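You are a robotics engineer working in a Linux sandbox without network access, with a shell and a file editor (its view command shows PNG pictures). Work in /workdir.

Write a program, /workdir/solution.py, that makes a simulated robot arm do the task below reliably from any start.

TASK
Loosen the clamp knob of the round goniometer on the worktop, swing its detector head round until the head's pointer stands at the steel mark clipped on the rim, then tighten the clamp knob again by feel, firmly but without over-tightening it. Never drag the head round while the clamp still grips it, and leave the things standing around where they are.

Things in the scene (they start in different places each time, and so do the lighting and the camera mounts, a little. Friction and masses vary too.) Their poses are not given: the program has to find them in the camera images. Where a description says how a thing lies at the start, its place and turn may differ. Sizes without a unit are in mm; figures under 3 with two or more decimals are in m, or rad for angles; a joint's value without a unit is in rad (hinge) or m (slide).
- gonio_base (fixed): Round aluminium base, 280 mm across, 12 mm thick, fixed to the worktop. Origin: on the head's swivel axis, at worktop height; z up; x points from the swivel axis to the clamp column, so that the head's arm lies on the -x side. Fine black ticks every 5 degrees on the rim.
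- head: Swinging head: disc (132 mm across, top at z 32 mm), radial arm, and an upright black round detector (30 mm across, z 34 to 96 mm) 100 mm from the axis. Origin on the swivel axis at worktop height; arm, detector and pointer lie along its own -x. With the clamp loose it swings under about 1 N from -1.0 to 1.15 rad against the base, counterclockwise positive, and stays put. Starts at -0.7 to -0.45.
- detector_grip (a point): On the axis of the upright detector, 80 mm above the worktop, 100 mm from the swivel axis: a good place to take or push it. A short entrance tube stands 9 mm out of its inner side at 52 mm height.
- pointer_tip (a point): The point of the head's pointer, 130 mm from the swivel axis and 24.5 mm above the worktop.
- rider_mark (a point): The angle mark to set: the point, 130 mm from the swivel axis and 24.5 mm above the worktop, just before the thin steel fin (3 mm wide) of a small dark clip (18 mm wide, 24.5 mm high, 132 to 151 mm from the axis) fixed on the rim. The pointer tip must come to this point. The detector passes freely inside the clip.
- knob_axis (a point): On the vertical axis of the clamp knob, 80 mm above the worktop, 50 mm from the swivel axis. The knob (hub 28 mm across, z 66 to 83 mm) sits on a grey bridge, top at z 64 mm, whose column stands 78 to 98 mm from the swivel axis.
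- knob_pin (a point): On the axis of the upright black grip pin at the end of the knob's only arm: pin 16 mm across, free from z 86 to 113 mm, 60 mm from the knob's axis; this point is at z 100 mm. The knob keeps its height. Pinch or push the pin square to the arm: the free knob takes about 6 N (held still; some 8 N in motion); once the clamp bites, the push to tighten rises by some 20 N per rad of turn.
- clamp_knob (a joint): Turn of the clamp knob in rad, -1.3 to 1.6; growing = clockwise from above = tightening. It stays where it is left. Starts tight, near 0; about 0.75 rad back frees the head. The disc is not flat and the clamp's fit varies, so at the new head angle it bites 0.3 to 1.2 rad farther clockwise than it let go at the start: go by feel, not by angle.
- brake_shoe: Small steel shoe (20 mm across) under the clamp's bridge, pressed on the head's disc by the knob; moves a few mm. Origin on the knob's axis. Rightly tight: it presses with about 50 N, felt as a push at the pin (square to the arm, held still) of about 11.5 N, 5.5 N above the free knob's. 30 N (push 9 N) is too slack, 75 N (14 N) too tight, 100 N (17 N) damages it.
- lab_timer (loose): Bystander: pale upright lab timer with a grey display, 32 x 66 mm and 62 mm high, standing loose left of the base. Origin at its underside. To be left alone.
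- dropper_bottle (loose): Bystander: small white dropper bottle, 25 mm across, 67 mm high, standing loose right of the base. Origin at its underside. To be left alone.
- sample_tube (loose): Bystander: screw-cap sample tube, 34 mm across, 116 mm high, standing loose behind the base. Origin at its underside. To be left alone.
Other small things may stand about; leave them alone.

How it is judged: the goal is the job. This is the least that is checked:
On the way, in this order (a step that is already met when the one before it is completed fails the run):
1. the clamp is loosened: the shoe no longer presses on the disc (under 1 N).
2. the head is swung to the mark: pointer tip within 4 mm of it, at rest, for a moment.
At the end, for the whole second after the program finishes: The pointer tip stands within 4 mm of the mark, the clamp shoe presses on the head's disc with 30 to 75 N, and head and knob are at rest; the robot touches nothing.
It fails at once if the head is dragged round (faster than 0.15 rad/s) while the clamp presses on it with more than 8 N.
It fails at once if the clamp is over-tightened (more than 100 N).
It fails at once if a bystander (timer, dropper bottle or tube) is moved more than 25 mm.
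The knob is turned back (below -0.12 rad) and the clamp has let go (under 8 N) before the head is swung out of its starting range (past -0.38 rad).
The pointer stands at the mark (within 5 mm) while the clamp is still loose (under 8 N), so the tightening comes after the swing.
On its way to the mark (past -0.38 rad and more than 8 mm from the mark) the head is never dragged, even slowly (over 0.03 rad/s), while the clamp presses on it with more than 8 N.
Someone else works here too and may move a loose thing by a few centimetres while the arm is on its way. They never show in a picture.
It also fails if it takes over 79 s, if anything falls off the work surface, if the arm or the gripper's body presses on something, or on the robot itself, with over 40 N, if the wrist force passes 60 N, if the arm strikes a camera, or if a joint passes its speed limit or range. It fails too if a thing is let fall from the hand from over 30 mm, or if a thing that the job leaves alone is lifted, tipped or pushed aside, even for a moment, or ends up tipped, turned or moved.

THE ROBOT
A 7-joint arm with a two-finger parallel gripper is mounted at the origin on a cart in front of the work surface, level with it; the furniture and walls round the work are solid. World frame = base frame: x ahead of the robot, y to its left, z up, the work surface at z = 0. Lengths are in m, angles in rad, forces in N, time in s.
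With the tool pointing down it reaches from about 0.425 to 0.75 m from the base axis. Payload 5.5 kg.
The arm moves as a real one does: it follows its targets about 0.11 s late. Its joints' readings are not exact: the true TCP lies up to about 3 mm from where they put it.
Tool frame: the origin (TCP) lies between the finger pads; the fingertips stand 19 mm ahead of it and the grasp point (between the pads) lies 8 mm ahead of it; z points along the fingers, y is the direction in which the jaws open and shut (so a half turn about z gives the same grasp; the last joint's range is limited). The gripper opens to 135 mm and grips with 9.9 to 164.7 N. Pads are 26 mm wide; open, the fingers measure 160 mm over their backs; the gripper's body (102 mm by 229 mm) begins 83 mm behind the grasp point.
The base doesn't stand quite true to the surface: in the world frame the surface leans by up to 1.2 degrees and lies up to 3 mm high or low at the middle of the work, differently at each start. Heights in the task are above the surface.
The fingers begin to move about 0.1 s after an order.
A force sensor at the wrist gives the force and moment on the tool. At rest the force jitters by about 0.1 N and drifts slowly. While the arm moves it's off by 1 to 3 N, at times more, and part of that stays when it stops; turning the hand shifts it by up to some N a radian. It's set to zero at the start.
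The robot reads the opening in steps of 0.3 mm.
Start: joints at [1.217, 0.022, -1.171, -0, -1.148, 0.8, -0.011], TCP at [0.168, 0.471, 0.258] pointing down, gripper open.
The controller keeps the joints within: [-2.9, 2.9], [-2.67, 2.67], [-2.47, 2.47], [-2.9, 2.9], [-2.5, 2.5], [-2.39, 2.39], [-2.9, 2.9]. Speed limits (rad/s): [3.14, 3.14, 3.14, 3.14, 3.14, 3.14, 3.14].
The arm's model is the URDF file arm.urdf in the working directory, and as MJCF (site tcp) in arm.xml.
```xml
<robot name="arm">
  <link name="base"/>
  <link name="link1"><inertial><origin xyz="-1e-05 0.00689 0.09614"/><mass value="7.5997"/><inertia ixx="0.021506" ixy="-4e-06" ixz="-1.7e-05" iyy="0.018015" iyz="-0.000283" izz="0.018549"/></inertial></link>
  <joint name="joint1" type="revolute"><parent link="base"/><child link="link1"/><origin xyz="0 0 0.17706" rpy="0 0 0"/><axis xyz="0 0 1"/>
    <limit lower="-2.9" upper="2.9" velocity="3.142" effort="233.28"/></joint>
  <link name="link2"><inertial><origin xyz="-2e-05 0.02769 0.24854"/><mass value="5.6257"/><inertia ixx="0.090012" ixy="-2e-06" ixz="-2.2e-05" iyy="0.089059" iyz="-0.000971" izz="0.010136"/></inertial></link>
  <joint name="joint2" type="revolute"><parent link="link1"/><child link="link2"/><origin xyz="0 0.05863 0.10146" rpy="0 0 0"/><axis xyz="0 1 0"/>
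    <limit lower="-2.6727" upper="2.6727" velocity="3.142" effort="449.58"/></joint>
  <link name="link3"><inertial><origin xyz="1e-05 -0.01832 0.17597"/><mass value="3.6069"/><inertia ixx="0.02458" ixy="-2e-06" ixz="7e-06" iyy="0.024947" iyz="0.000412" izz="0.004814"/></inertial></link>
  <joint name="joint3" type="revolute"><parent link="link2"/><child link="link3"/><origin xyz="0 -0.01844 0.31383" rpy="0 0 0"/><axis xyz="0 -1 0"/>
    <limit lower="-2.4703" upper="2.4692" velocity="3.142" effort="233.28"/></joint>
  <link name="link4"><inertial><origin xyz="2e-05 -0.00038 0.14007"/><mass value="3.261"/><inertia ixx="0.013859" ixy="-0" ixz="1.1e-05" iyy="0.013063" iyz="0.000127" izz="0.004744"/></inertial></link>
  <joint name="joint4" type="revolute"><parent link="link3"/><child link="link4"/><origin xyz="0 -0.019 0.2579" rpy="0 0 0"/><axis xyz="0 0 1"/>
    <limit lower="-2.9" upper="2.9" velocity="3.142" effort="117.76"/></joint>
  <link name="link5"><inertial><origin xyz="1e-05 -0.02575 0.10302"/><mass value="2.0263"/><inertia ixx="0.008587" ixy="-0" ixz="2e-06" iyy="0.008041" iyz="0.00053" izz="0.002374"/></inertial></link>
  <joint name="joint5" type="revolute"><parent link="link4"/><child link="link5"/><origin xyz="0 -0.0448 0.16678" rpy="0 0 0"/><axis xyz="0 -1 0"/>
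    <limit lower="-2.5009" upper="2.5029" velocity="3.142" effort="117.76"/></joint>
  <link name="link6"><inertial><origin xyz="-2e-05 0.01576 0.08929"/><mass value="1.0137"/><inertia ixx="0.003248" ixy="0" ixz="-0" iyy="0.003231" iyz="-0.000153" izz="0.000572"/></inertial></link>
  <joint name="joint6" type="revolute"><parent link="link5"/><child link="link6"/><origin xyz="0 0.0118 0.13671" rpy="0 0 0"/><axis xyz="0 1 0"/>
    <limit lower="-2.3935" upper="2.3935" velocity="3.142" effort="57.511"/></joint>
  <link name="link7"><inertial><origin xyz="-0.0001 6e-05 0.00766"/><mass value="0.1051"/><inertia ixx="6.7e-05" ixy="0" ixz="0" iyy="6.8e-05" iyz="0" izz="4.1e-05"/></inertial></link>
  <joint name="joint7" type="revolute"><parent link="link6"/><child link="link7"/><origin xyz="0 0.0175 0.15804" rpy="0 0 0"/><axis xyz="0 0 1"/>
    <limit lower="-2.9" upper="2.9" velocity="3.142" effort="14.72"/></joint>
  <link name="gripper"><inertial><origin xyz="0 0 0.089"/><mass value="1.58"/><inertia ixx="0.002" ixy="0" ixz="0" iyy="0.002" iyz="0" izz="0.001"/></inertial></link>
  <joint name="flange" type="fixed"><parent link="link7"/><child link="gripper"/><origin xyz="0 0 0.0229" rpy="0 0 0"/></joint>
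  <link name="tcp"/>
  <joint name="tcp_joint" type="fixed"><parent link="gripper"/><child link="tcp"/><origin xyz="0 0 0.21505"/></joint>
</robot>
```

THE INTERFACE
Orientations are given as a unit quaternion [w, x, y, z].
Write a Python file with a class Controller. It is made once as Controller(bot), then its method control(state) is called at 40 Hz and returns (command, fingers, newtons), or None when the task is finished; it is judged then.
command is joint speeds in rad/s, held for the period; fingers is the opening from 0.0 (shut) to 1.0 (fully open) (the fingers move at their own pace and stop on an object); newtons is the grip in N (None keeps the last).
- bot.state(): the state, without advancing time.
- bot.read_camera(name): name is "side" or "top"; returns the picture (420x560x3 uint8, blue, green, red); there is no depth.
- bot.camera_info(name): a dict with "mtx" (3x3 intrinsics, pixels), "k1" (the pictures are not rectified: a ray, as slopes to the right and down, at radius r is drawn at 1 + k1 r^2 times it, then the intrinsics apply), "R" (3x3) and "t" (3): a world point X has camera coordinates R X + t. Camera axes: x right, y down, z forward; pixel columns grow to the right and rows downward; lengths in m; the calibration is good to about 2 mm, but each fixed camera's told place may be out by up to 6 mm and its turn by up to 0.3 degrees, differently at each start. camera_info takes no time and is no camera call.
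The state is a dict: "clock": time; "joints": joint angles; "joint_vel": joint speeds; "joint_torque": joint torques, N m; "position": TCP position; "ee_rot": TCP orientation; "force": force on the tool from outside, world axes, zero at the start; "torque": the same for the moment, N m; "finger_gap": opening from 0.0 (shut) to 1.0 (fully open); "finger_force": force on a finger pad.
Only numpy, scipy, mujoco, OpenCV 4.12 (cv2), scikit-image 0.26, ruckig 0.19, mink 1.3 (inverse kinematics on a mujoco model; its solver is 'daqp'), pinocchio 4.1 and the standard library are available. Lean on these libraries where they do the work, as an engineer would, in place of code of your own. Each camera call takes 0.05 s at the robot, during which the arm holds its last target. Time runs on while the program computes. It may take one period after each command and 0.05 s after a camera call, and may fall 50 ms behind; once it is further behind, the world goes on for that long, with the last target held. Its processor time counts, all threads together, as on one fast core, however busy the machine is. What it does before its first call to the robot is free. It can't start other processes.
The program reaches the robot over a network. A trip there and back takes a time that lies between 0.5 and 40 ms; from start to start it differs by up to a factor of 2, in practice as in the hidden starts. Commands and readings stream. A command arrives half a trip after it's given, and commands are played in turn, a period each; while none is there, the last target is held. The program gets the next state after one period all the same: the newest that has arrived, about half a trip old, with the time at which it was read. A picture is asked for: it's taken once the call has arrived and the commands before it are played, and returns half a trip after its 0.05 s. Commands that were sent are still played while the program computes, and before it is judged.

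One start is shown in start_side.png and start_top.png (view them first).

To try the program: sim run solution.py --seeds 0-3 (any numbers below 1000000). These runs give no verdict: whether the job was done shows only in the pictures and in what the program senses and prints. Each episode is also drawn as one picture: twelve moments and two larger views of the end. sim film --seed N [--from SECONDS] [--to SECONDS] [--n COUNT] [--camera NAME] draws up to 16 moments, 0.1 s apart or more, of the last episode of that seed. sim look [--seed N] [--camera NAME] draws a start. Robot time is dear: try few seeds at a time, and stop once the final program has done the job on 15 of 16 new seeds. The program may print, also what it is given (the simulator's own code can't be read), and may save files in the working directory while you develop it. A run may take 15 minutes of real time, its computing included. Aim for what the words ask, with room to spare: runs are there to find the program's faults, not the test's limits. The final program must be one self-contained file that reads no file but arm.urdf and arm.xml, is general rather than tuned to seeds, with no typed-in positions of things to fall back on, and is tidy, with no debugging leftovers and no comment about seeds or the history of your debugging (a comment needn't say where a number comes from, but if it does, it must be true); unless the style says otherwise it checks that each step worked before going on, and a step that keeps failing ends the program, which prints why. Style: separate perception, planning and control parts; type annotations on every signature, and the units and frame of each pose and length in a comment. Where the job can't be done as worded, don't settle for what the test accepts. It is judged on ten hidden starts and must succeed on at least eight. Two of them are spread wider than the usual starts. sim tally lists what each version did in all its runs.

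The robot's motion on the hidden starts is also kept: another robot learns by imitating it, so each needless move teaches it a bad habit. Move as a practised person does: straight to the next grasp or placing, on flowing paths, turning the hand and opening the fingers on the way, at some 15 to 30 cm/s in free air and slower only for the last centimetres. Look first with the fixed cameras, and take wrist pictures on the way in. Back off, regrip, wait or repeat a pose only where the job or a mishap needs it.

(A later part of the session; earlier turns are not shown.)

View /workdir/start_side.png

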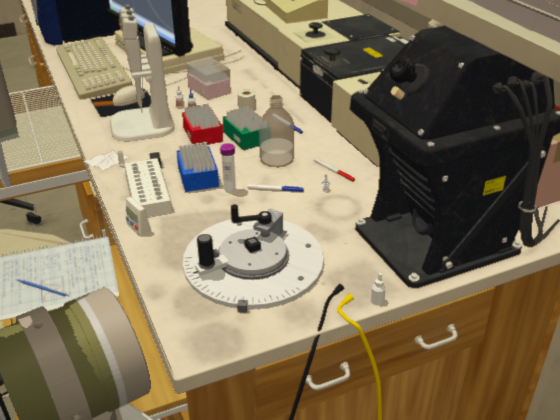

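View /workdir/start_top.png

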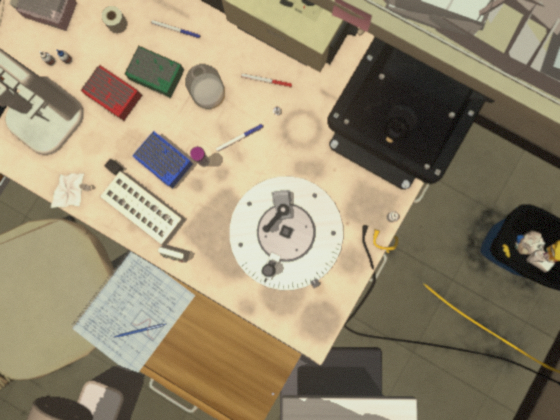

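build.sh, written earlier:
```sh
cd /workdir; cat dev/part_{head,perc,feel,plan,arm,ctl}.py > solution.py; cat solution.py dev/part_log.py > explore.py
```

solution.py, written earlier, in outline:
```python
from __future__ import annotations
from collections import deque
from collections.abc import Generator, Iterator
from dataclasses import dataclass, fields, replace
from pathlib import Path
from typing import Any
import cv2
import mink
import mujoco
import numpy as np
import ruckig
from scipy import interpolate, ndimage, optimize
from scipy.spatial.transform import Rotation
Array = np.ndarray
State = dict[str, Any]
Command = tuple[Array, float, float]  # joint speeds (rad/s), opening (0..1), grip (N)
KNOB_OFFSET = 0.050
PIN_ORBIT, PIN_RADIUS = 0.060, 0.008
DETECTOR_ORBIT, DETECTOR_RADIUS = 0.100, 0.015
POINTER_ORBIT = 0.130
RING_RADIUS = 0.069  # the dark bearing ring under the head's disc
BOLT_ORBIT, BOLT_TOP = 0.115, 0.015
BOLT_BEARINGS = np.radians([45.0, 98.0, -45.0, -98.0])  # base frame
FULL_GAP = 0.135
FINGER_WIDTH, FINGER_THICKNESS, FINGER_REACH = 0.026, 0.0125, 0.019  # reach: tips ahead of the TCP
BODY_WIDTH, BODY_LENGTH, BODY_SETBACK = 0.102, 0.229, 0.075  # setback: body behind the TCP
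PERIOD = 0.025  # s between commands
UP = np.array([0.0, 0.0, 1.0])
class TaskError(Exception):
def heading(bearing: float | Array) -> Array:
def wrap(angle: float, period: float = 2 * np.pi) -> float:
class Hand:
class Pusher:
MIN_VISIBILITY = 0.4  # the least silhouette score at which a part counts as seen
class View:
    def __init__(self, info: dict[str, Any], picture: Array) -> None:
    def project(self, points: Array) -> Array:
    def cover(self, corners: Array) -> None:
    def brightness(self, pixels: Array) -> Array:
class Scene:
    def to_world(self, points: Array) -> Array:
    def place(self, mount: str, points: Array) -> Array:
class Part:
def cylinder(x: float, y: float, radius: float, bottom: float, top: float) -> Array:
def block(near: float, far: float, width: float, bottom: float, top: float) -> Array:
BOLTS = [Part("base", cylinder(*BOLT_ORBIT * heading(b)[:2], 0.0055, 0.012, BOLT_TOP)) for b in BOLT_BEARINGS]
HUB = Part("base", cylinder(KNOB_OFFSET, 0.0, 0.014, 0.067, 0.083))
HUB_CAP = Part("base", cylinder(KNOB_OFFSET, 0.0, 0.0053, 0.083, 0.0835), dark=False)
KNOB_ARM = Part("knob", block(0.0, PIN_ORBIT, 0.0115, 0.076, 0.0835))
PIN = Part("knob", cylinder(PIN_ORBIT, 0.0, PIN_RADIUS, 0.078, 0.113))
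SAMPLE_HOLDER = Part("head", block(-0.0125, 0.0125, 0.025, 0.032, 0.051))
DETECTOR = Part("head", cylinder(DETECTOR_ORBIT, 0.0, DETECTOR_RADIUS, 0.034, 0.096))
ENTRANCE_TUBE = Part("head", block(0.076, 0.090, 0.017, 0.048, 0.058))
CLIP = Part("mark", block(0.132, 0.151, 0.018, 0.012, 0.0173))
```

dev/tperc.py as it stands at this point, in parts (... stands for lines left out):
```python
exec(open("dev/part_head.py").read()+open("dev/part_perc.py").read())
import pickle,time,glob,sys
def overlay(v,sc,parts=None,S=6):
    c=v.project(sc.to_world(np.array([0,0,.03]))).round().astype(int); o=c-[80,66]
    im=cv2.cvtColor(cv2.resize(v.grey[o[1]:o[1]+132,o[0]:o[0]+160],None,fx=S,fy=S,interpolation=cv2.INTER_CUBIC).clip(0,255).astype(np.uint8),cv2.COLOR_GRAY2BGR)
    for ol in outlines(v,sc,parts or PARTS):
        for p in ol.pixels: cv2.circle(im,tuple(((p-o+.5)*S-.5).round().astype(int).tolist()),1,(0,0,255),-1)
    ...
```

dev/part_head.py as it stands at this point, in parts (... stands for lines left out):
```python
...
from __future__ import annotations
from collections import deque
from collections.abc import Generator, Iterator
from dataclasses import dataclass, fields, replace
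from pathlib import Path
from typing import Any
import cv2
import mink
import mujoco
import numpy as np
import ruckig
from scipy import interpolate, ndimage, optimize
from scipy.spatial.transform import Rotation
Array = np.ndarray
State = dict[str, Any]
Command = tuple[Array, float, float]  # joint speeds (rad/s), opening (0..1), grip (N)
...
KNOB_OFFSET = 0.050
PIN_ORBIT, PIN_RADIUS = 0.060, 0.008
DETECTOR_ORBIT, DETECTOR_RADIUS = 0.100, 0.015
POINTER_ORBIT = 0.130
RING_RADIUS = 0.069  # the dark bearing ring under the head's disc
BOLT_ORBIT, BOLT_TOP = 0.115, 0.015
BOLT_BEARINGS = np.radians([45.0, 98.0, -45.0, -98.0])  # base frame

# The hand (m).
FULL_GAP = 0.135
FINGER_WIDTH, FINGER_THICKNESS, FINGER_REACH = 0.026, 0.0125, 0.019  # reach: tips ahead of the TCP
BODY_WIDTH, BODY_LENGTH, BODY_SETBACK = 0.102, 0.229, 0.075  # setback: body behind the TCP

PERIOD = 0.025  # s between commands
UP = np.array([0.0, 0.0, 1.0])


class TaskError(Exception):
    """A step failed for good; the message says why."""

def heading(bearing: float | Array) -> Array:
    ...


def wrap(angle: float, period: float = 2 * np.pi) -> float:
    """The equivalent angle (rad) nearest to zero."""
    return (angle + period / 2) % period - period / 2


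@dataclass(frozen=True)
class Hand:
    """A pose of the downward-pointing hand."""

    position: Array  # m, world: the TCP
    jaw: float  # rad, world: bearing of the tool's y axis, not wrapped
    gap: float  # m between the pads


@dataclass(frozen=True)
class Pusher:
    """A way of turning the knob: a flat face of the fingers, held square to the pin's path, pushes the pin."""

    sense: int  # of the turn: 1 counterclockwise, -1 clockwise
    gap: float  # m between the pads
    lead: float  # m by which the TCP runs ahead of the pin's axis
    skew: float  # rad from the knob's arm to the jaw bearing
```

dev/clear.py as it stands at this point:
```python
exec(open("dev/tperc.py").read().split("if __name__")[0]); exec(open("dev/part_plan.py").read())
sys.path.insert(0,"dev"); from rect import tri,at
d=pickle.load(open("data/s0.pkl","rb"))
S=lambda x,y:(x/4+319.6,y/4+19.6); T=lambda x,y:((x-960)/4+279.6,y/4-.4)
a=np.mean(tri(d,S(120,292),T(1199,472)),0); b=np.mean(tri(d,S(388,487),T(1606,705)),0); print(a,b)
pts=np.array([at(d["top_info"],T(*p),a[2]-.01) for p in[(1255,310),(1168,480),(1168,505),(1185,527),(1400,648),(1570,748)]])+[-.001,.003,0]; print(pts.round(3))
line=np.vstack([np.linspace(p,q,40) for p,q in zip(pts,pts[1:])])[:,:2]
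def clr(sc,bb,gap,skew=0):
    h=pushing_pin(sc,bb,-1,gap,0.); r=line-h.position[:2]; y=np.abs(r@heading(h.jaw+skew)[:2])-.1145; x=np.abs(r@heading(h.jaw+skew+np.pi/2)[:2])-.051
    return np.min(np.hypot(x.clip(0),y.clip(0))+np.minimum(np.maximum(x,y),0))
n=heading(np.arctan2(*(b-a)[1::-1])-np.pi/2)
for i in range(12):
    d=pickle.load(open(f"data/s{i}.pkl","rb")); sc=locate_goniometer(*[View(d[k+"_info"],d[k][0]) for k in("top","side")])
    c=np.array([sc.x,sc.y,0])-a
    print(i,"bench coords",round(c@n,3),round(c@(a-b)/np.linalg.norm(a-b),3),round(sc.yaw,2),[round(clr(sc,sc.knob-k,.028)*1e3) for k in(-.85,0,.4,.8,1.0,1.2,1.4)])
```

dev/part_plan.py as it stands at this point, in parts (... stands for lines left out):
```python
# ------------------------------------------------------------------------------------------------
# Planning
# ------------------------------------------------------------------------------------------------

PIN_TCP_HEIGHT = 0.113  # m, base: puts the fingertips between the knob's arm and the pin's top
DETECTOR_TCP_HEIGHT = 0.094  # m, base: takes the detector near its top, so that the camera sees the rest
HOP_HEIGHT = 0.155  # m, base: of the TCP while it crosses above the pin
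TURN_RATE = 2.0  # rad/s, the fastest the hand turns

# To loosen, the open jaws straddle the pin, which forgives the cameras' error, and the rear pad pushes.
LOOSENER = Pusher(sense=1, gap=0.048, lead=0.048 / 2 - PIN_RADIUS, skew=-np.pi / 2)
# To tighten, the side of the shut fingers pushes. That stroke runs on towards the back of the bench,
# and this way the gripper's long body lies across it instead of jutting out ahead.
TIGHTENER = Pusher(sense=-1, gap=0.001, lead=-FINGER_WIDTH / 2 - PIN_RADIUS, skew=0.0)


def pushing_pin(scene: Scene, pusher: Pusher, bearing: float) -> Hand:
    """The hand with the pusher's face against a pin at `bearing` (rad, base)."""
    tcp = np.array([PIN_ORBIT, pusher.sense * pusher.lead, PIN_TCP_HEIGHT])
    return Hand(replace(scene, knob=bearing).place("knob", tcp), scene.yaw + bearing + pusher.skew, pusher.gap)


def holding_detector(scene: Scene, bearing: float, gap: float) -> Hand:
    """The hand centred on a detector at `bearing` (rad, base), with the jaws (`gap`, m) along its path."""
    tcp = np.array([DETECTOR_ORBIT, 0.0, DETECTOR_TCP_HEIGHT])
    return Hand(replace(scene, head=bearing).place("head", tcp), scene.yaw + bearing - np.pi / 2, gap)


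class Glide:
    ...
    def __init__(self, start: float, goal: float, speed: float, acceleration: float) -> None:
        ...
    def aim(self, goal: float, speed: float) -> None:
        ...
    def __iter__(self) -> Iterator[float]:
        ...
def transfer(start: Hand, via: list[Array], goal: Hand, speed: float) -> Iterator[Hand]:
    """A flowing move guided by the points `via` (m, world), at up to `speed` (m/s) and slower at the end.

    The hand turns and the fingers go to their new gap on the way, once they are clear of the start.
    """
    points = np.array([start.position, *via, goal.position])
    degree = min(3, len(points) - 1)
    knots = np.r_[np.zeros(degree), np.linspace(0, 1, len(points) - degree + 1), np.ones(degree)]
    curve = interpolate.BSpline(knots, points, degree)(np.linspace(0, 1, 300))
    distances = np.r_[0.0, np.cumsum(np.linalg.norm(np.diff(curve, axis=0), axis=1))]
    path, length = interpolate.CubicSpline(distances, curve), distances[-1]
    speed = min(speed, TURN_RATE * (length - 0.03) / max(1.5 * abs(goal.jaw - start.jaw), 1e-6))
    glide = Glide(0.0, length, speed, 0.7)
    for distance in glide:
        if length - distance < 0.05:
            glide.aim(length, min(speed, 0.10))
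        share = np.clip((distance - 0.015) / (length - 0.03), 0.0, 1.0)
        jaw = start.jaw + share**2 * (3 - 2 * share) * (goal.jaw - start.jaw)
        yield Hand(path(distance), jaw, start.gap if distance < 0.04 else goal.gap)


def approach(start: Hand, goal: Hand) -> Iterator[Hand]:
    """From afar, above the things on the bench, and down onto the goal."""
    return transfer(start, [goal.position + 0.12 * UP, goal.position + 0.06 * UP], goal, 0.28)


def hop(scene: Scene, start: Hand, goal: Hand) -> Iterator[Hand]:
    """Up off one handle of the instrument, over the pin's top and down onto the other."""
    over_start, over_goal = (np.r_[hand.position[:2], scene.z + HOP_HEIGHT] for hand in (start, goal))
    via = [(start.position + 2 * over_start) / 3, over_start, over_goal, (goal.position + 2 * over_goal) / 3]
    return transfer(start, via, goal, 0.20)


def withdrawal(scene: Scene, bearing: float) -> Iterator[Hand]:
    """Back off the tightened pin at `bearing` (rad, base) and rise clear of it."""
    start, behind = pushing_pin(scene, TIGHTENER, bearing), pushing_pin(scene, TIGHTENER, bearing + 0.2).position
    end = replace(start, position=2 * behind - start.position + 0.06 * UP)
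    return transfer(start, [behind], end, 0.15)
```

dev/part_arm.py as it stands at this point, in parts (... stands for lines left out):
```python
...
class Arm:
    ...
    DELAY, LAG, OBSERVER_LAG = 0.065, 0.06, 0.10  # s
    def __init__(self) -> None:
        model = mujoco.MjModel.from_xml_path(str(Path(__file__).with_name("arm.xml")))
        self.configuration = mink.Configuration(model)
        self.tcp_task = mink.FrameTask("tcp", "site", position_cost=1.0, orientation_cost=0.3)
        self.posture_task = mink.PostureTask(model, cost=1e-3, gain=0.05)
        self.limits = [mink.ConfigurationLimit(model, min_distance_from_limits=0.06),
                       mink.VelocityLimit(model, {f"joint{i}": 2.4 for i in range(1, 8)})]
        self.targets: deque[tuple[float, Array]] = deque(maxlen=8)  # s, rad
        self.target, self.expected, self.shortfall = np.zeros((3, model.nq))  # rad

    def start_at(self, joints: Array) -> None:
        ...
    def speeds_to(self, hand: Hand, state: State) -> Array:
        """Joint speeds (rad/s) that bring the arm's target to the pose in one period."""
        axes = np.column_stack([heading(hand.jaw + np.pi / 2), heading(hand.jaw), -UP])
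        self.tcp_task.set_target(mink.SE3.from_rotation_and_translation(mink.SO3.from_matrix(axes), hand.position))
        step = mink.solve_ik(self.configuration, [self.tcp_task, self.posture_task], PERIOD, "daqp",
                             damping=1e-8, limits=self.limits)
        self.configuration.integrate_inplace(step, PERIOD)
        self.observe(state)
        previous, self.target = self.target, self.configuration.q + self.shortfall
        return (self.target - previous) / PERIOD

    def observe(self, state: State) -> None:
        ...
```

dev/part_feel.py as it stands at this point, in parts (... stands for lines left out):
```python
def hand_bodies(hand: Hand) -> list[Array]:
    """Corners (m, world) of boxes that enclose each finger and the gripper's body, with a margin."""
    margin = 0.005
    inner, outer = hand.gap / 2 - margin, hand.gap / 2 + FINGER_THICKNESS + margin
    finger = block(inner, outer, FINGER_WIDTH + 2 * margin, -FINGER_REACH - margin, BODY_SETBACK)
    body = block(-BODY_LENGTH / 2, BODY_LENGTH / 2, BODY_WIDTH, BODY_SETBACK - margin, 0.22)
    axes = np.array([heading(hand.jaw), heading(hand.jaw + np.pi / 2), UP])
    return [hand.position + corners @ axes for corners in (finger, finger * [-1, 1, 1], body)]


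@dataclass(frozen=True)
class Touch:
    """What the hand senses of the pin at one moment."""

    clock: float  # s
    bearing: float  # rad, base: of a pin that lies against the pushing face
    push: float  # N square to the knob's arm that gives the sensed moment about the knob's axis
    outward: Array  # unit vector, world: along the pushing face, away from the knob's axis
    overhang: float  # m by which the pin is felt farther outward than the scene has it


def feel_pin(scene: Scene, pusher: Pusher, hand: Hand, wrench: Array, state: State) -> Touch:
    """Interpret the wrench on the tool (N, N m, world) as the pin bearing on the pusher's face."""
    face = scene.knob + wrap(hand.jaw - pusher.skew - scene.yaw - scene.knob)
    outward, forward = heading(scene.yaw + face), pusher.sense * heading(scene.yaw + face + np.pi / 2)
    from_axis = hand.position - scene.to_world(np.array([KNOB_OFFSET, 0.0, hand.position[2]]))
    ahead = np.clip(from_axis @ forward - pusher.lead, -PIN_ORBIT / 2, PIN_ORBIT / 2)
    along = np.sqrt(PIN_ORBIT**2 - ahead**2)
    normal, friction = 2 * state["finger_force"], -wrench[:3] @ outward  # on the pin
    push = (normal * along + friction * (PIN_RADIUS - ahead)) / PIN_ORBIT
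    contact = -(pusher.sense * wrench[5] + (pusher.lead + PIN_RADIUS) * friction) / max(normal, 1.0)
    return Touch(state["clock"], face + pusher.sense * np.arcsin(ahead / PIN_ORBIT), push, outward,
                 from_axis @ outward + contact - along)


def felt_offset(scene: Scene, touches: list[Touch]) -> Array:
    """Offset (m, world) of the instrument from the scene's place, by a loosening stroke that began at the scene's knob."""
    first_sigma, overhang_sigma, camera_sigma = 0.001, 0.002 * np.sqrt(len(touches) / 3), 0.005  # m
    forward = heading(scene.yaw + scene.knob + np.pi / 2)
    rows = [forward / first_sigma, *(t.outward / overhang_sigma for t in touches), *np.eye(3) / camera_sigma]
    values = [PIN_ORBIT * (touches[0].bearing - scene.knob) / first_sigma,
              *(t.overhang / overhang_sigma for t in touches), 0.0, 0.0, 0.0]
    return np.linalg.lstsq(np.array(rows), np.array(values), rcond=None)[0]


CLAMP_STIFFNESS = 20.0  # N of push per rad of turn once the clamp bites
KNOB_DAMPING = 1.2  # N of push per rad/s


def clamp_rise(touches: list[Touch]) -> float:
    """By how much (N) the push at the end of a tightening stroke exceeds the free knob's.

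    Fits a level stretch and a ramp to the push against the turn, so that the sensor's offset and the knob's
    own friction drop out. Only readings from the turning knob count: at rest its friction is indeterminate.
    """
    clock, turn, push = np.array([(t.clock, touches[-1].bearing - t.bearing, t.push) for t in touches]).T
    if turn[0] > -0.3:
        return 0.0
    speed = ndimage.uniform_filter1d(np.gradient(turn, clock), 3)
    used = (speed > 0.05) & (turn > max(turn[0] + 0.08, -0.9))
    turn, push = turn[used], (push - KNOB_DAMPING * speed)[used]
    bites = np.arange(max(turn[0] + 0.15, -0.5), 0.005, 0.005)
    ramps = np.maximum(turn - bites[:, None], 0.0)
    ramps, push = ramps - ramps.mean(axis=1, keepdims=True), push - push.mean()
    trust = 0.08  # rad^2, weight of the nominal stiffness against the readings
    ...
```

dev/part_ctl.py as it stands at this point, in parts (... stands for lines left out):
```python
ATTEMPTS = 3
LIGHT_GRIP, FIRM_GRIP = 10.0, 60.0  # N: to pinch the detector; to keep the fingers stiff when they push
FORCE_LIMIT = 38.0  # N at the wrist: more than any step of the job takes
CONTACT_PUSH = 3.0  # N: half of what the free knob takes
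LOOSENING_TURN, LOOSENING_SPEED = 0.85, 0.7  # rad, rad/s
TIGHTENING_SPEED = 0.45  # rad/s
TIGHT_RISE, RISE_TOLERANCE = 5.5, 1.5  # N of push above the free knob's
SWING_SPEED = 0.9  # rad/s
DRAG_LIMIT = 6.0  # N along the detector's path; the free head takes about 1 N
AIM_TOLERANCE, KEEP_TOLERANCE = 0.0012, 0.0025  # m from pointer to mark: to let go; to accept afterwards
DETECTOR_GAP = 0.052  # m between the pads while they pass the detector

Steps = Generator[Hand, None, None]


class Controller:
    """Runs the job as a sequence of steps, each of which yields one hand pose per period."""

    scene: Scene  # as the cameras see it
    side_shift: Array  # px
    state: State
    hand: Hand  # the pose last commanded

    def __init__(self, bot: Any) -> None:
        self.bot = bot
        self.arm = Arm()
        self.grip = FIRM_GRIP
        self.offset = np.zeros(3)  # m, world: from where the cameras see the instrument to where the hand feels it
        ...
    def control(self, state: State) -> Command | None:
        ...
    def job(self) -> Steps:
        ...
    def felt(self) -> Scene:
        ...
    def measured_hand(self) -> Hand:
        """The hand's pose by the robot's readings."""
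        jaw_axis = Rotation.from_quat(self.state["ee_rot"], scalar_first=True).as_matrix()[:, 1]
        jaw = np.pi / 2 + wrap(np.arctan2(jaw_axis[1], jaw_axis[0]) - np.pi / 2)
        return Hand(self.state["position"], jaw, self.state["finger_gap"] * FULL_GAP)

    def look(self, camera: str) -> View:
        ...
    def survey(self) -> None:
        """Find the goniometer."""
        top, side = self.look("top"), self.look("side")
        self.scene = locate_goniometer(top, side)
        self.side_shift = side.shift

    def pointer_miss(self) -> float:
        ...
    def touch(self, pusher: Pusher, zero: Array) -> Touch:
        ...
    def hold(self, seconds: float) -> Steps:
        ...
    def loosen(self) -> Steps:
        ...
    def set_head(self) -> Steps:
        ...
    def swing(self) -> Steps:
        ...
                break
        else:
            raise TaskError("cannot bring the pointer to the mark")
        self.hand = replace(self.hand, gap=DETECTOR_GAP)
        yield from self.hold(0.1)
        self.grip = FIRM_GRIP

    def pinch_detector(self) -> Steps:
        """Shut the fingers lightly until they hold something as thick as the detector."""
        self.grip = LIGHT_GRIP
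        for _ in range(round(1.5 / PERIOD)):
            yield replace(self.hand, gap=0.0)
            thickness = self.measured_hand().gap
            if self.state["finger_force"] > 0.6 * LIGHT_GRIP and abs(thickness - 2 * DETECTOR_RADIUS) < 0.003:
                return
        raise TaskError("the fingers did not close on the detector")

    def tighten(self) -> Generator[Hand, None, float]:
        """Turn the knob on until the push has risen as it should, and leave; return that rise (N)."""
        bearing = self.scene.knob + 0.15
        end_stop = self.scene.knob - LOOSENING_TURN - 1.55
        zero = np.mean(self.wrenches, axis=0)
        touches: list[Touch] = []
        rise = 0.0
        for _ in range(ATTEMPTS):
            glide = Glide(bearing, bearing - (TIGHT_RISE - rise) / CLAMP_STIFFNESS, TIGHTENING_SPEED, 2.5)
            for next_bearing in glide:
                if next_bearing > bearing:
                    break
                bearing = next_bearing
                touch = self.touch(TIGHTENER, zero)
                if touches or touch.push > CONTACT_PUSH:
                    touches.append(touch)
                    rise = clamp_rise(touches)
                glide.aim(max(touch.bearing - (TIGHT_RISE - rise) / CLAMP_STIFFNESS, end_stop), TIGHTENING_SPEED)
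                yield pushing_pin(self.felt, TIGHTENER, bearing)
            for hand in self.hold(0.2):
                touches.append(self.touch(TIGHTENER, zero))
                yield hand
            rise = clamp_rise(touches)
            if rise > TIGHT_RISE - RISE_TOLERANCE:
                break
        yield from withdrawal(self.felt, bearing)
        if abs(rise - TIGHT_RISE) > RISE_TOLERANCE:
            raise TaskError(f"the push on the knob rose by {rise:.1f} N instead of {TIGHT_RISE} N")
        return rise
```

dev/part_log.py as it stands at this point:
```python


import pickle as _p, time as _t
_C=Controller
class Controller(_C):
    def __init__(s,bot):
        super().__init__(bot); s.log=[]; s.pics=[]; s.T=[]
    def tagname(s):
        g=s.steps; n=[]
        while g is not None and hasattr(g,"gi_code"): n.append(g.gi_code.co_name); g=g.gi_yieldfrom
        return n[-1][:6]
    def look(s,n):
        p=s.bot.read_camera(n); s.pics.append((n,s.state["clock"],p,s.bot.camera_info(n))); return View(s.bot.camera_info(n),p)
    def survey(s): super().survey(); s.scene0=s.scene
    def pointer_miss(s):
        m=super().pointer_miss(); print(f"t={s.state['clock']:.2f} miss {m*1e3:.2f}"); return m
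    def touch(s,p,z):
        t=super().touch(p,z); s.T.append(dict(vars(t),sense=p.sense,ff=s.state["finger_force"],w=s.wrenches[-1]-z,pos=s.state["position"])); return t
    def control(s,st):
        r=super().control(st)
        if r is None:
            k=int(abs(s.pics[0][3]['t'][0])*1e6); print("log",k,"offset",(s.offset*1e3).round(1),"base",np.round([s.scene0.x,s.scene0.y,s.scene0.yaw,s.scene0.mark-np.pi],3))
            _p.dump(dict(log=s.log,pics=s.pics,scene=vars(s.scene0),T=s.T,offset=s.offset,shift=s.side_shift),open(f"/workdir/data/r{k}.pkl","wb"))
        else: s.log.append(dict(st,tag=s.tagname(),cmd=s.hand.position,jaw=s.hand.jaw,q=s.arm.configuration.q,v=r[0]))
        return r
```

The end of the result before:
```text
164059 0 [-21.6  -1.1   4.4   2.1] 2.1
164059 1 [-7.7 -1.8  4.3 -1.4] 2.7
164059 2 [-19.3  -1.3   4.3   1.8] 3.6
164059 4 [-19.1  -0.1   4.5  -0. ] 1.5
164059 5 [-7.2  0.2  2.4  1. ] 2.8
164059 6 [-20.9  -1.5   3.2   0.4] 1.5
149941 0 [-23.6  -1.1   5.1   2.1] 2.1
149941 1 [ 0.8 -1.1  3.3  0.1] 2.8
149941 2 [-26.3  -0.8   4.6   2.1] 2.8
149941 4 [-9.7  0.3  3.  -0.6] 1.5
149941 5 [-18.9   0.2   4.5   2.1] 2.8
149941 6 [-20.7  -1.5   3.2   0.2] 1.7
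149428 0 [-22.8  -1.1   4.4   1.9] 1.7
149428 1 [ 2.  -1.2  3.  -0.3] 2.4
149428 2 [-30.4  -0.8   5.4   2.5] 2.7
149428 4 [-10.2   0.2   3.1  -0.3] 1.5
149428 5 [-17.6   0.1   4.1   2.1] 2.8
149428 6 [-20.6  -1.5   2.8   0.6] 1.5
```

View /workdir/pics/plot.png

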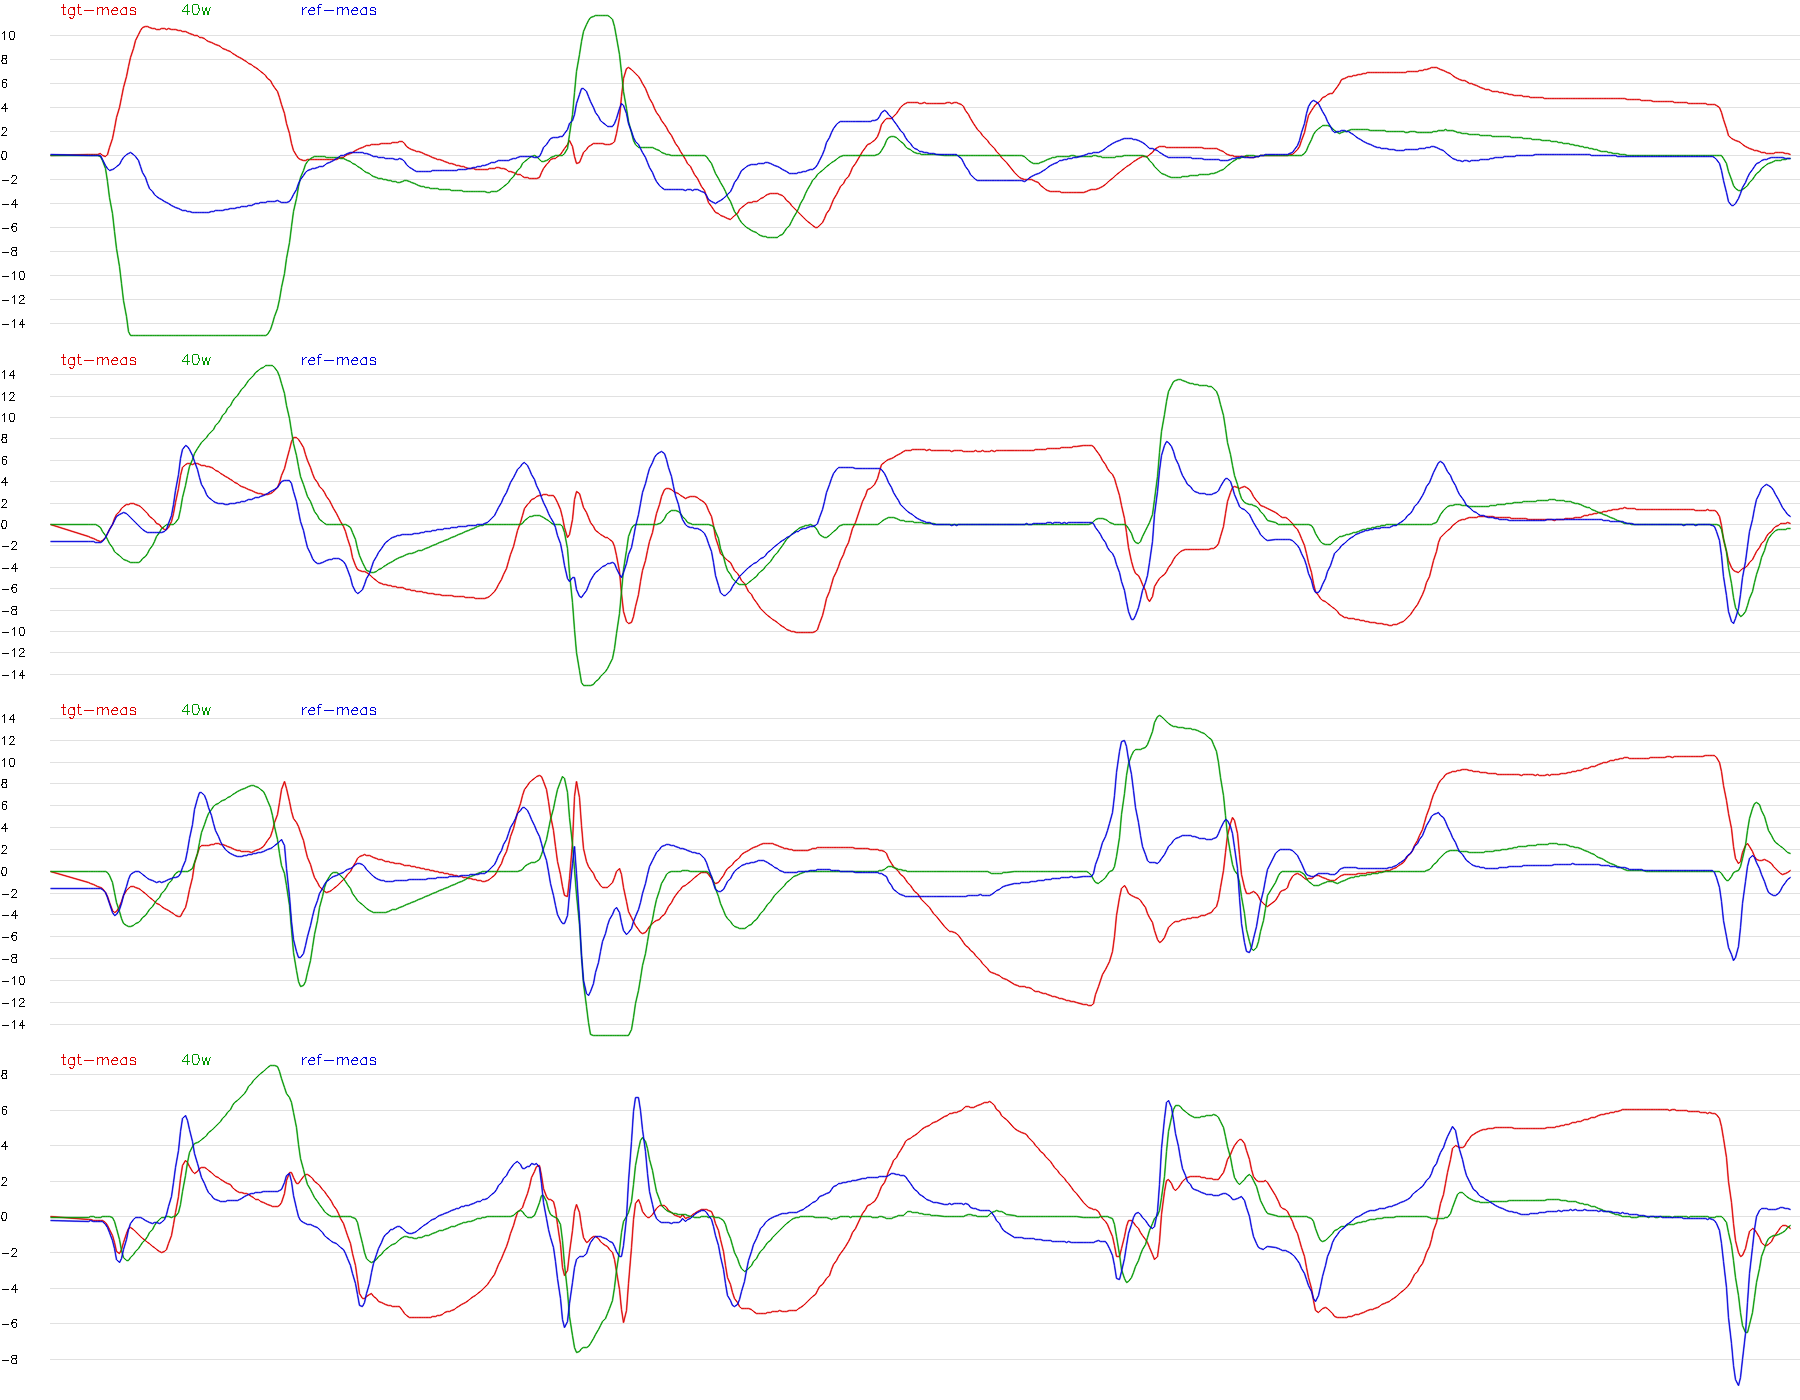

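```bash
cd /workdir; python3 - <<'E'
h=open("dev/part_head.py").read()
h=h[:h.index("@dataclass(frozen=True)\nclass Hand")]+'''@dataclass(frozen=True)
class Hand:
    """A pose of the hand, which points down or nearly so."""

    position: Array  # m, world: the TCP
    jaw: float  # rad, world: bearing of the tool's y axis
    gap: float  # m between the pads
    lean: float = 0.0  # rad about the tool's x axis; positive tips the fingers towards the jaw bearing

    @property
    def axes(self) -> Array:
        """The tool's x, y and z axes as columns, world."""
        along, cos, sin = heading(self.jaw), np.cos(self.lean), np.sin(self.lean)
        return np.column_stack([heading(self.jaw + np.pi / 2), cos * along + sin * UP, sin * along - cos * UP])

    def pad_tip(self, sense: int) -> Array:
        """Middle (m, world) of the lower edge of the pad that pushes the pin in `sense` (see LOOSEN, TIGHTEN)."""
        return self.position + self.axes @ [0.0, sense * self.gap / 2, FINGER_REACH]


'''
h=h.replace("PERIOD = 0.025","LOOSEN, TIGHTEN = 1, -1  # senses of the knob's turn: counterclockwise and clockwise from above\nPERIOD = 0.025")
open("dev/part_head.py","w").write(h)

p=open("dev/part_plan.py").read()
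a=p.index("PIN_TCP_HEIGHT"); b=p.index("def holding_detector")
p=p[:a]+'''PAD_TIP_HEIGHT = 0.097  # m, base: between the knob's arm and the pin's top
DETECTOR_TCP_HEIGHT = 0.095  # m, base: takes the detector near its top, so that the camera sees the rest
HOP_HEIGHT = 0.158  # m, base: of the TCP while it crosses above the pin
# The jaws straddle the pin and the rear pad pushes it. They are wider while only the cameras have placed it.
PIN_GAPS = {LOOSEN: 0.048, TIGHTEN: 0.036}  # m
# Tightening carries the hand towards the back of the bench with the gripper's long body jutting out ahead,
# so the hand leans back as it goes: upright at the first of these pin bearings, fully leant at the second.
LEAN_BEARINGS, FULL_LEAN = (2.7, 1.5), 0.42  # rad, base; rad
JAW_RANGE = 1.1  # rad clockwise of the hand's own bearing from the robot that the last joint can turn the jaws


def pushing_pin(scene: Scene, sense: int, bearing: float) -> Hand:
    """The hand with its rear pad square against a pin at `bearing` (rad, base), to turn it in `sense`."""
    contact = replace(scene, knob=bearing).place("knob", np.array([PIN_ORBIT, -sense * PIN_RADIUS, PAD_TIP_HEIGHT]))
    jaw = max(scene.yaw + bearing - np.pi / 2, np.arctan2(contact[1], contact[0]) - JAW_RANGE)
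    upright, leant = LEAN_BEARINGS
    lean = FULL_LEAN * ease((upright - bearing) / (upright - leant)) if sense == TIGHTEN else 0.0
    hand = Hand(np.zeros(3), jaw, PIN_GAPS[sense], lean)
    return replace(hand, position=contact - hand.pad_tip(sense))


def straddling_bearing(scene: Scene, sense: int) -> float:
    """The bearing (rad, base) for `pushing_pin` that has the scene's pin midway between the pads."""
    return scene.knob - sense * np.arcsin((PIN_GAPS[sense] / 2 - PIN_RADIUS) / PIN_ORBIT)


'''+p[b:]
p=p.replace('''def pushing_pin''','''def ease(share: float) -> float:
    """A smooth step from 0 to 1 as `share` goes from 0 to 1."""
    share = np.clip(share, 0.0, 1.0)
    return share**2 * (3 - 2 * share)


def pushing_pin''')
p=p.replace('''    speed = min(speed, TURN_RATE * (length - 0.03) / max(1.5 * abs(goal.jaw - start.jaw), 1e-6))
''','')
a=p.index("        if length - distance < 0.05"); b=p.index("def approach")
p=p[:a]+'''        if length - distance < 0.06:
            glide.aim(length, 0.08)
        share = ease((distance - 0.015) / (length - 0.03))
        yield Hand(path(distance), start.jaw + share * (goal.jaw - start.jaw),
                   start.gap if distance < 0.04 else goal.gap, start.lean + share * (goal.lean - start.lean))


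def swing_path(scene: Scene, start: float, goal: float) -> Iterator[Hand]:
    """Carry the pinched detector from one bearing to another (rad, base), slowly at the end."""
    glide = Glide(start, goal, 0.9, 2.0)
    for bearing in glide:
        if abs(goal - bearing) < 0.3:
            glide.aim(goal, 0.2)
        yield holding_detector(scene, bearing, 0.0)


'''+p[b:]
a=p.index("def withdrawal")
p=p[:a]+'''def withdrawal(start: Hand) -> Iterator[Hand]:
    """Draw the hand back along its fingers until it is well clear of the pin."""
    return transfer(start, [], replace(start, position=start.position - 0.07 * start.axes[:, 2]), 0.15)


'''
open("dev/part_plan.py","w").write(p)

p=open("dev/part_arm.py").read()
p=p.replace('''        axes = np.column_stack([heading(hand.jaw + np.pi / 2), heading(hand.jaw), -UP])
        self.tcp_task.set_target(mink.SE3.from_rotation_and_translation(mink.SO3.from_matrix(axes), hand.position))
''','''        rotation = mink.SO3.from_matrix(hand.axes)
        self.tcp_task.set_target(mink.SE3.from_rotation_and_translation(rotation, hand.position))
''').replace("cost=1e-3, gain=0.05","cost=1e-3 * np.array([0, 1, 1, 1, 1, 1, 0]), gain=0.05")
open("dev/part_arm.py","w").write(p)

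p=open("dev/part_feel.py").read()
p=p[:p.index("def hand_bodies")]+'''def hand_bodies(hand: Hand) -> list[Array]:
    """Corners (m, world) of boxes that enclose each finger and the gripper's body, with a margin."""
    margin = 0.005
    inner, outer = hand.gap / 2 - margin, hand.gap / 2 + FINGER_THICKNESS + margin
    finger = block(inner, outer, FINGER_WIDTH + 2 * margin, -BODY_SETBACK, FINGER_REACH + margin)
    body = block(-BODY_LENGTH / 2, BODY_LENGTH / 2, BODY_WIDTH, -0.22, margin - BODY_SETBACK)
    return [hand.position + box[:, [1, 0, 2]] @ hand.axes.T for box in (finger, finger * [-1, 1, 1], body)]


@dataclass(frozen=True)
class Touch:
    """What the hand senses of the pin at one moment."""

    bearing: float  # rad, base: of a pin that lies against the pushing pad
    push: float  # N at the pin, square to the knob's arm, that gives the sensed moment about the knob's axis
    outward: Array  # unit vector, world: along the pad, away from the knob's axis
    overhang: float  # m by which the pin is felt farther outward than the scene has it


def feel_pin(scene: Scene, sense: int, hand: Hand, finger_force: float, wrench: Array) -> Touch:
    """Interpret the readings as the pin bearing on the pad that pushes it in `sense`.

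    The push square to the pad comes from `finger_force` (N), which does not drift; with one pad loaded it
    reads half of that pad's load. The friction along the pad, which also turns the knob a little, and the
    place of the contact come from the `wrench` on the tool (N and N m, world).
    """
    outward, forward = hand.axes[:, 0], -sense * heading(hand.jaw)
    tip = hand.pad_tip(sense)
    from_axis = tip - scene.to_world(np.array([KNOB_OFFSET, 0.0, PAD_TIP_HEIGHT]))
    ahead = np.clip(from_axis @ forward + PIN_RADIUS, -PIN_ORBIT / 2, PIN_ORBIT / 2)  # of the pin's axis
    along = np.sqrt(PIN_ORBIT**2 - ahead**2)
    normal, friction = 2 * finger_force, -wrench[:3] @ outward  # on the pin
    contact = (wrench[3:] @ hand.axes[:, 2] * sense - friction * hand.gap / 2) / max(normal, 1.0)
    return Touch(bearing=hand.jaw + np.pi / 2 - scene.yaw + sense * np.arcsin(ahead / PIN_ORBIT),
                 push=(normal * along + friction * (PIN_RADIUS - ahead)) / PIN_ORBIT,
                 outward=outward, overhang=from_axis @ outward + contact - along)


def felt_offset(scene: Scene, touches: list[Touch]) -> Array:
    """How far (m, world) the instrument is from where the scene has it, by a loosening stroke from the scene's pin."""
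    first_sigma, overhang_sigma, camera_sigma = 0.001, 0.001 * np.sqrt(len(touches)), 0.005  # m
    forward = heading(scene.yaw + scene.knob + np.pi / 2)
    rows = [forward / first_sigma, *(t.outward / overhang_sigma for t in touches), *np.eye(3) / camera_sigma]
    values = [PIN_ORBIT * (touches[0].bearing - scene.knob) / first_sigma,
              *(t.overhang / overhang_sigma for t in touches), 0.0, 0.0, 0.0]
    return np.linalg.lstsq(np.array(rows), np.array(values), rcond=None)[0] * [1, 1, 0]


def runs_free(touches: list[Touch]) -> bool:
    """Whether the push has levelled off at the end of a loosening stroke; it grows until the clamp lets go."""
    last = np.array([(t.bearing, t.push) for t in touches if t.bearing > touches[-1].bearing - 0.25])
    return len(last) > 5 and np.polyfit(*last.T, deg=1)[0] < 6.0  # N/rad


def clamp_rise(touches: list[Touch]) -> float:
    """By how much (N) the push at the end of a tightening stroke exceeds that of its earlier, free stretch."""
    if not touches or touches[0].bearing - touches[-1].bearing < 0.3:
        return 0.0
    bearings = np.array([t.bearing for t in touches])
    pushes = ndimage.median_filter([t.push for t in touches], 3)
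    free = bearings > min(bearings[-1] + 0.55, bearings[0] - 0.25)
    return float(pushes[bearings < bearings[-1] + 0.02].max() - np.median(pushes[free]))


'''
open("dev/part_feel.py","w").write(p)

p=open("dev/part_ctl.py").read()
p=p.replace('''CONTACT_PUSH = 3.0  # N: half of what the free knob takes
LOOSENING_TURN, LOOSENING_SPEED = 0.85, 0.7  # rad, rad/s
TIGHTENING_SPEED = 0.45  # rad/s
''','''CONTACT_FORCE = 0.5  # N on the fingers that counts as touching
LOOSENING_TURN, LOOSENING_SPEED = 0.85, 0.7  # rad, rad/s
TIGHTENING_REACH, TIGHTENING_SPEED = 1.5, 0.45  # rad past the knob's first position at most; rad/s
CLAMP_STIFFNESS = 20.0  # N of push per rad of turn once the clamp bites
''').replace("SWING_SPEED = 0.9  # rad/s\n","").replace("0.0012, 0.0025","0.0015, 0.0025")
p=p.replace('''    side_shift: Array  # px
''','''    side_shift: Array  # px
    first_knob: float  # rad, base: the pin's bearing at the start
''').replace("        self.side_shift = side.shift\n","        self.side_shift, self.first_knob = side.shift, self.scene.knob\n")
a=p.index("        jaw_axis = Rotation"); b=p.index("    def look")
p=p[:a]+'''        x_axis, y_axis, _ = Rotation.from_quat(self.state["ee_rot"], scalar_first=True).as_matrix().T
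        jaw = np.pi / 2 + wrap(np.arctan2(x_axis[1], x_axis[0]) - np.pi)
        return Hand(self.state["position"], jaw, self.state["finger_gap"] * FULL_GAP, np.arcsin(y_axis[2]))

'''+p[b:]
a=p.index("    def touch"); b=p.index("    def pinch_detector"); c=p.index("    def tighten")
p=p[:a]+'''    def mean_wrench(self) -> Array:
        """The wrench on the tool (N and N m, world), averaged over the latest readings."""
        return np.mean(self.wrenches, axis=0)

    def touch(self, sense: int, zero: Array) -> Touch:
        """Feel the pin; `zero` is the wrench (N and N m, world) that was read without contact."""
        return feel_pin(self.felt, sense, self.measured_hand(), self.state["finger_force"], self.wrenches[-1] - zero)

    def hand_shortfall(self) -> float:
        """How far (m) the hand that holds the detector is counterclockwise of its commanded place."""
        return float((self.hand.position - self.state["position"]) @ heading(self.hand.jaw))

    # Steps

    def hold(self, seconds: float) -> Steps:
        """Keep the last pose."""
        yield from [self.hand] * round(seconds / PERIOD)

    def let_go(self) -> None:
        """Have the next move begin by opening the fingers a little, which takes the pad off the pin."""
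        self.hand = replace(self.hand, gap=self.hand.gap + 0.008)

    def straddle(self, sense: int) -> Hand:
        """The pose round the pin from which a stroke in `sense` begins."""
        return pushing_pin(self.felt, sense, straddling_bearing(self.scene, sense))

    def loosen(self) -> Steps:
        """Turn the knob back until it runs free, and learn from the stroke where exactly the instrument stands."""
        yield from approach(self.hand, self.straddle(LOOSEN))
        turn = LOOSENING_TURN
        for _ in range(ATTEMPTS):
            touches = yield from self.loosening_stroke(turn)
            if not touches:
                raise TaskError("the pad did not meet the knob's pin")
            self.offset = self.offset + felt_offset(self.felt, touches)
            self.scene = replace(self.scene, knob=self.scene.knob + touches[-1].bearing - touches[0].bearing)
            self.let_go()
            missing = self.first_knob + LOOSENING_TURN - self.scene.knob
            if missing < 0.1 and runs_free(touches):
                return
            turn = max(missing, 0.3)
            if turn - missing > 0.35:
                break
            yield from hop(self.felt, self.hand, self.straddle(LOOSEN))
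        raise TaskError("the clamp does not come loose")

    def loosening_stroke(self, turn: float) -> Generator[Hand, None, list[Touch]]:
        """Push the straddled pin back by `turn` (rad) from where the pad meets it; return what was felt."""
        zero = self.mean_wrench()
        touches: list[Touch] = []
        glide = Glide(straddling_bearing(self.scene, LOOSEN), self.scene.knob + turn, LOOSENING_SPEED, 2.5)
        for bearing in glide:
            if self.state["finger_force"] > CONTACT_FORCE:
                touches.append(self.touch(LOOSEN, zero))
                glide.aim(touches[0].bearing + turn, LOOSENING_SPEED)
            yield pushing_pin(self.felt, LOOSEN, bearing)
        return touches

    def set_head(self) -> Steps:
        """Bring the pointer to the mark and the hand back to the pin, from where it checks the pointer again."""
        for _ in range(ATTEMPTS):
            yield from hop(self.felt, self.hand, holding_detector(self.felt, self.scene.head, DETECTOR_GAP))
            yield from self.swing()
            yield from hop(self.felt, self.hand, self.straddle(TIGHTEN))
            if abs(self.pointer_miss()) < KEEP_TOLERANCE:
                return
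        raise TaskError("the head does not stay at the mark")

    def swing(self) -> Steps:
        """Pinch the detector, swing it to the mark, correct by eye if need be, and let go."""
        zero = self.mean_wrench()
        yield from self.pinch_detector()
        start, goal = self.scene.head, self.scene.mark
        for attempt in range(2 * ATTEMPTS):
            for hand in swing_path(self.felt, start, goal):
                if abs((self.mean_wrench() - zero)[:3] @ heading(hand.jaw)) > DRAG_LIMIT:
                    raise TaskError("the head does not swing freely")
                yield hand
            yield from self.hold(0.3)
            for hand in self.hold(1.0 if attempt else 0.0):  # a small correction must first overcome the joints' friction
                if abs(self.hand_shortfall()) < 0.0005:
                    break
                yield hand
            self.scene = replace(self.scene, head=self.scene.mark)
            miss = self.pointer_miss()
            if abs(miss) < AIM_TOLERANCE:
                break
            start, goal = goal, goal + self.hand_shortfall() / DETECTOR_ORBIT - miss / POINTER_ORBIT
        else:
            raise TaskError("cannot bring the pointer to the mark")
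        self.hand = replace(self.hand, gap=DETECTOR_GAP)
        yield from self.hold(0.1)
        self.grip = FIRM_GRIP

'''+p[b:c]+'''    def tighten(self) -> Generator[Hand, None, float]:
        """Turn the knob on until the push has risen as it should, and leave; return that rise (N)."""
        touches: list[Touch] = []
        for attempt in range(ATTEMPTS):
            if attempt:
                yield from hop(self.felt, self.hand, self.straddle(TIGHTEN))
            yield from self.tightening_stroke(touches)
            self.let_go()
            if clamp_rise(touches) > TIGHT_RISE - RISE_TOLERANCE:
                break
            if touches:
                self.scene = replace(self.scene, knob=touches[-1].bearing)
        yield from withdrawal(self.hand)
        rise = clamp_rise(touches)
        if abs(rise - TIGHT_RISE) > RISE_TOLERANCE:
            raise TaskError(f"the push on the knob rose by {rise:.1f} N instead of {TIGHT_RISE} N")
        return rise

    def tightening_stroke(self, touches: list[Touch]) -> Steps:
        """Push the straddled pin on, always aiming at where the rise will be right; add what is felt to `touches`.

        Without contact the aim is not renewed, so a pad that misses the pin or slips off it soon stops.
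        """
        zero = self.mean_wrench()
        last = straddling_bearing(self.scene, TIGHTEN)
        glide = Glide(last, self.scene.knob - (TIGHT_RISE - clamp_rise(touches)) / CLAMP_STIFFNESS, TIGHTENING_SPEED, 2.5)
        for bearing in glide:
            if bearing >= last:
                return
            if self.state["finger_force"] > CONTACT_FORCE:
                touches.append(self.touch(TIGHTEN, zero))
                goal = touches[-1].bearing - (TIGHT_RISE - clamp_rise(touches)) / CLAMP_STIFFNESS
                glide.aim(max(goal, self.first_knob - TIGHTENING_REACH), TIGHTENING_SPEED)
            last = bearing
            yield pushing_pin(self.felt, TIGHTEN, bearing)
'''
p=p.replace("hand_shortfall","hand_excess")
open("dev/part_ctl.py","w").write(p)
p=open("dev/part_log.py").read().replace("sense=p.sense","sense=p,clock=s.state['clock']").replace('''miss {m*1e3:.2f}")''','''miss {m*1e3:.2f} excess {s.hand_excess()*1e3:.2f}")'''); open("dev/part_log.py","w").write(p)
E
bash dev/build.sh
cat > dev/kin.py <<'E'
import sys; sys.path.insert(0,"."); from solution import *
np.set_printoptions(precision=2,suppress=True,linewidth=200)
q0=np.array([1.217,.022,-1.171,0,-1.148,.8,-.011])
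led=np.array([[.845,.021],[.759,.064],[.747,.064],[.736,.056],[.675,-.049],[.626,-.13]]); line=np.vstack([np.linspace(p,q,25) for p,q in zip(led,led[1:])])
def clr(h,z0):
    P=np.vstack([np.c_[line,np.full(len(line),z)] for z in np.arange(z0,.31,.01)]); r=(P-h.position)@h.axes
    d=np.c_[np.abs(r[:,0])-.04,np.abs(r[:,1])-.1145,np.abs(r[:,2]+.145)-.07]; return round(1e3*np.min(np.linalg.norm(d.clip(0),axis=1)+d.max(1).clip(None,0)))
for x,y,yaw in[(.596,.129,-.45),(.546,.092,-.32),(.605,.11,-.6),(.62,.24,-.6),(.62,.24,.4),(.52,.08,.4),(.52,.22,-.6)]:
    sc=Scene(x,y,0,yaw,knob=2.27,head=2.55,mark=4.2); A=Arm(); A.start_at(q0); h=Hand(np.array([.168,.471,.258]),2.8,.135); Q=[];E=[];C=[]
    def go(it):
        global h
        for h in it:
            A.speeds_to(h,dict(clock=len(Q)*.025,joints=A.expected)); Q.append(A.configuration.q); T=A.configuration.get_transform_frame_to_world("tcp","site")
            E.append([np.linalg.norm(T.translation()-h.position)*1e3,np.abs(T.rotation().as_matrix()-h.axes).max()])
    go(approach(h,pushing_pin(sc,1,2.0))); go(pushing_pin(sc,1,b) for b in Glide(2.,3.12,.7,2.5)); go(hop(sc,h,holding_detector(sc,2.55,.05))); go(swing_path(sc,2.55,4.2)); go(hop(sc,h,pushing_pin(sc,-1,3.3)))
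    go(pushing_pin(sc,-1,b) for b in Glide(3.3,1.0,.45,2.5)); go(withdrawal(h)); Q=np.array(Q)
    print((x,y,yaw),"min",Q.min(0),"max",Q.max(0),"v",np.abs(np.diff(Q,axis=0)).max(0)/.025,np.max(E,0),[[clr(pushing_pin(sc,-1,b),z) for b in(2.27,1.9,1.5,1.1)] for z in(.255,.1)])
E
python3 dev/kin.py
```

```text
(0.596, 0.129, -0.45) min [ 0.13 -0.02 -1.48 -0.44 -1.91 -0.12 -0.48] max [ 1.22  0.92 -0.32  0.01 -0.88  0.85  2.84] v [0.58 1.54 2.4  0.3  2.4  1.77 2.04] [4.09 0.03] [[88, 58, 41, 28], [88, 54, 37, 23]]
(0.546, 0.092, -0.32) min [ 0.04 -0.11 -1.63 -0.44 -2.32 -0.57 -0.7 ] max [ 1.22  0.9  -0.37  0.02 -0.94  0.8   2.84] v [0.6  1.31 1.88 0.31 2.4  2.13 2.13] [5.28 0.03] [[93, 72, 65, 44], [92, 67, 62, 40]]
(0.605, 0.11, -0.6) min [ 0.12 -0.03 -1.47 -0.44 -1.9  -0.11 -0.34] max [ 1.22  0.92 -0.33  0.   -0.88  0.86  2.84] v [0.58 1.53 2.4  0.3  2.4  1.75 2.  ] [4.3  0.03] [[48, 22, 18, -1], [48, 16, 12, -6]]
(0.62, 0.24, -0.6) min [ 0.34  0.02 -1.33 -0.43 -1.56  0.19 -0.11] max [ 1.22  0.9  -0.38  0.   -0.81  0.99  2.84] v [0.55 1.46 2.4  0.29 2.4  1.65 1.92] [2.58 0.02] [[176, 145, 119, 99], [176, 143, 118, 98]]
(0.62, 0.24, 0.4) min [ 0.22  0.02 -1.44 -0.31 -1.15  0.3  -1.24] max [ 1.22  0.51 -0.87  0.12 -0.82  0.91  2.41] v [0.55 0.46 0.55 0.28 0.26 0.38 2.16] [0.14 0.  ] [[176, 218, 231, 211], [176, 218, 231, 210]]
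(0.52, 0.08, 0.4) min [-0.05 -0.31 -1.84 -0.26 -1.21  0.19 -1.51] max [ 1.22  0.09 -1.17  0.19 -0.97  0.8   2.26] v [0.62 0.48 0.56 0.31 0.24 0.33 2.25] [0.14 0.  ] [[181, 166, 138, 112], [181, 166, 137, 111]]
(0.52, 0.22, -0.6) min [ 0.38 -0.09 -1.6  -0.45 -2.4  -0.61 -0.08] max [ 1.22  0.98 -0.26  0.   -0.95  0.8   2.84] v [0.57 1.5  2.17 0.3  2.4  2.14 2.13] [7.41 0.04] [[178, 158, 149, 127], [176, 155, 148, 126]]
```

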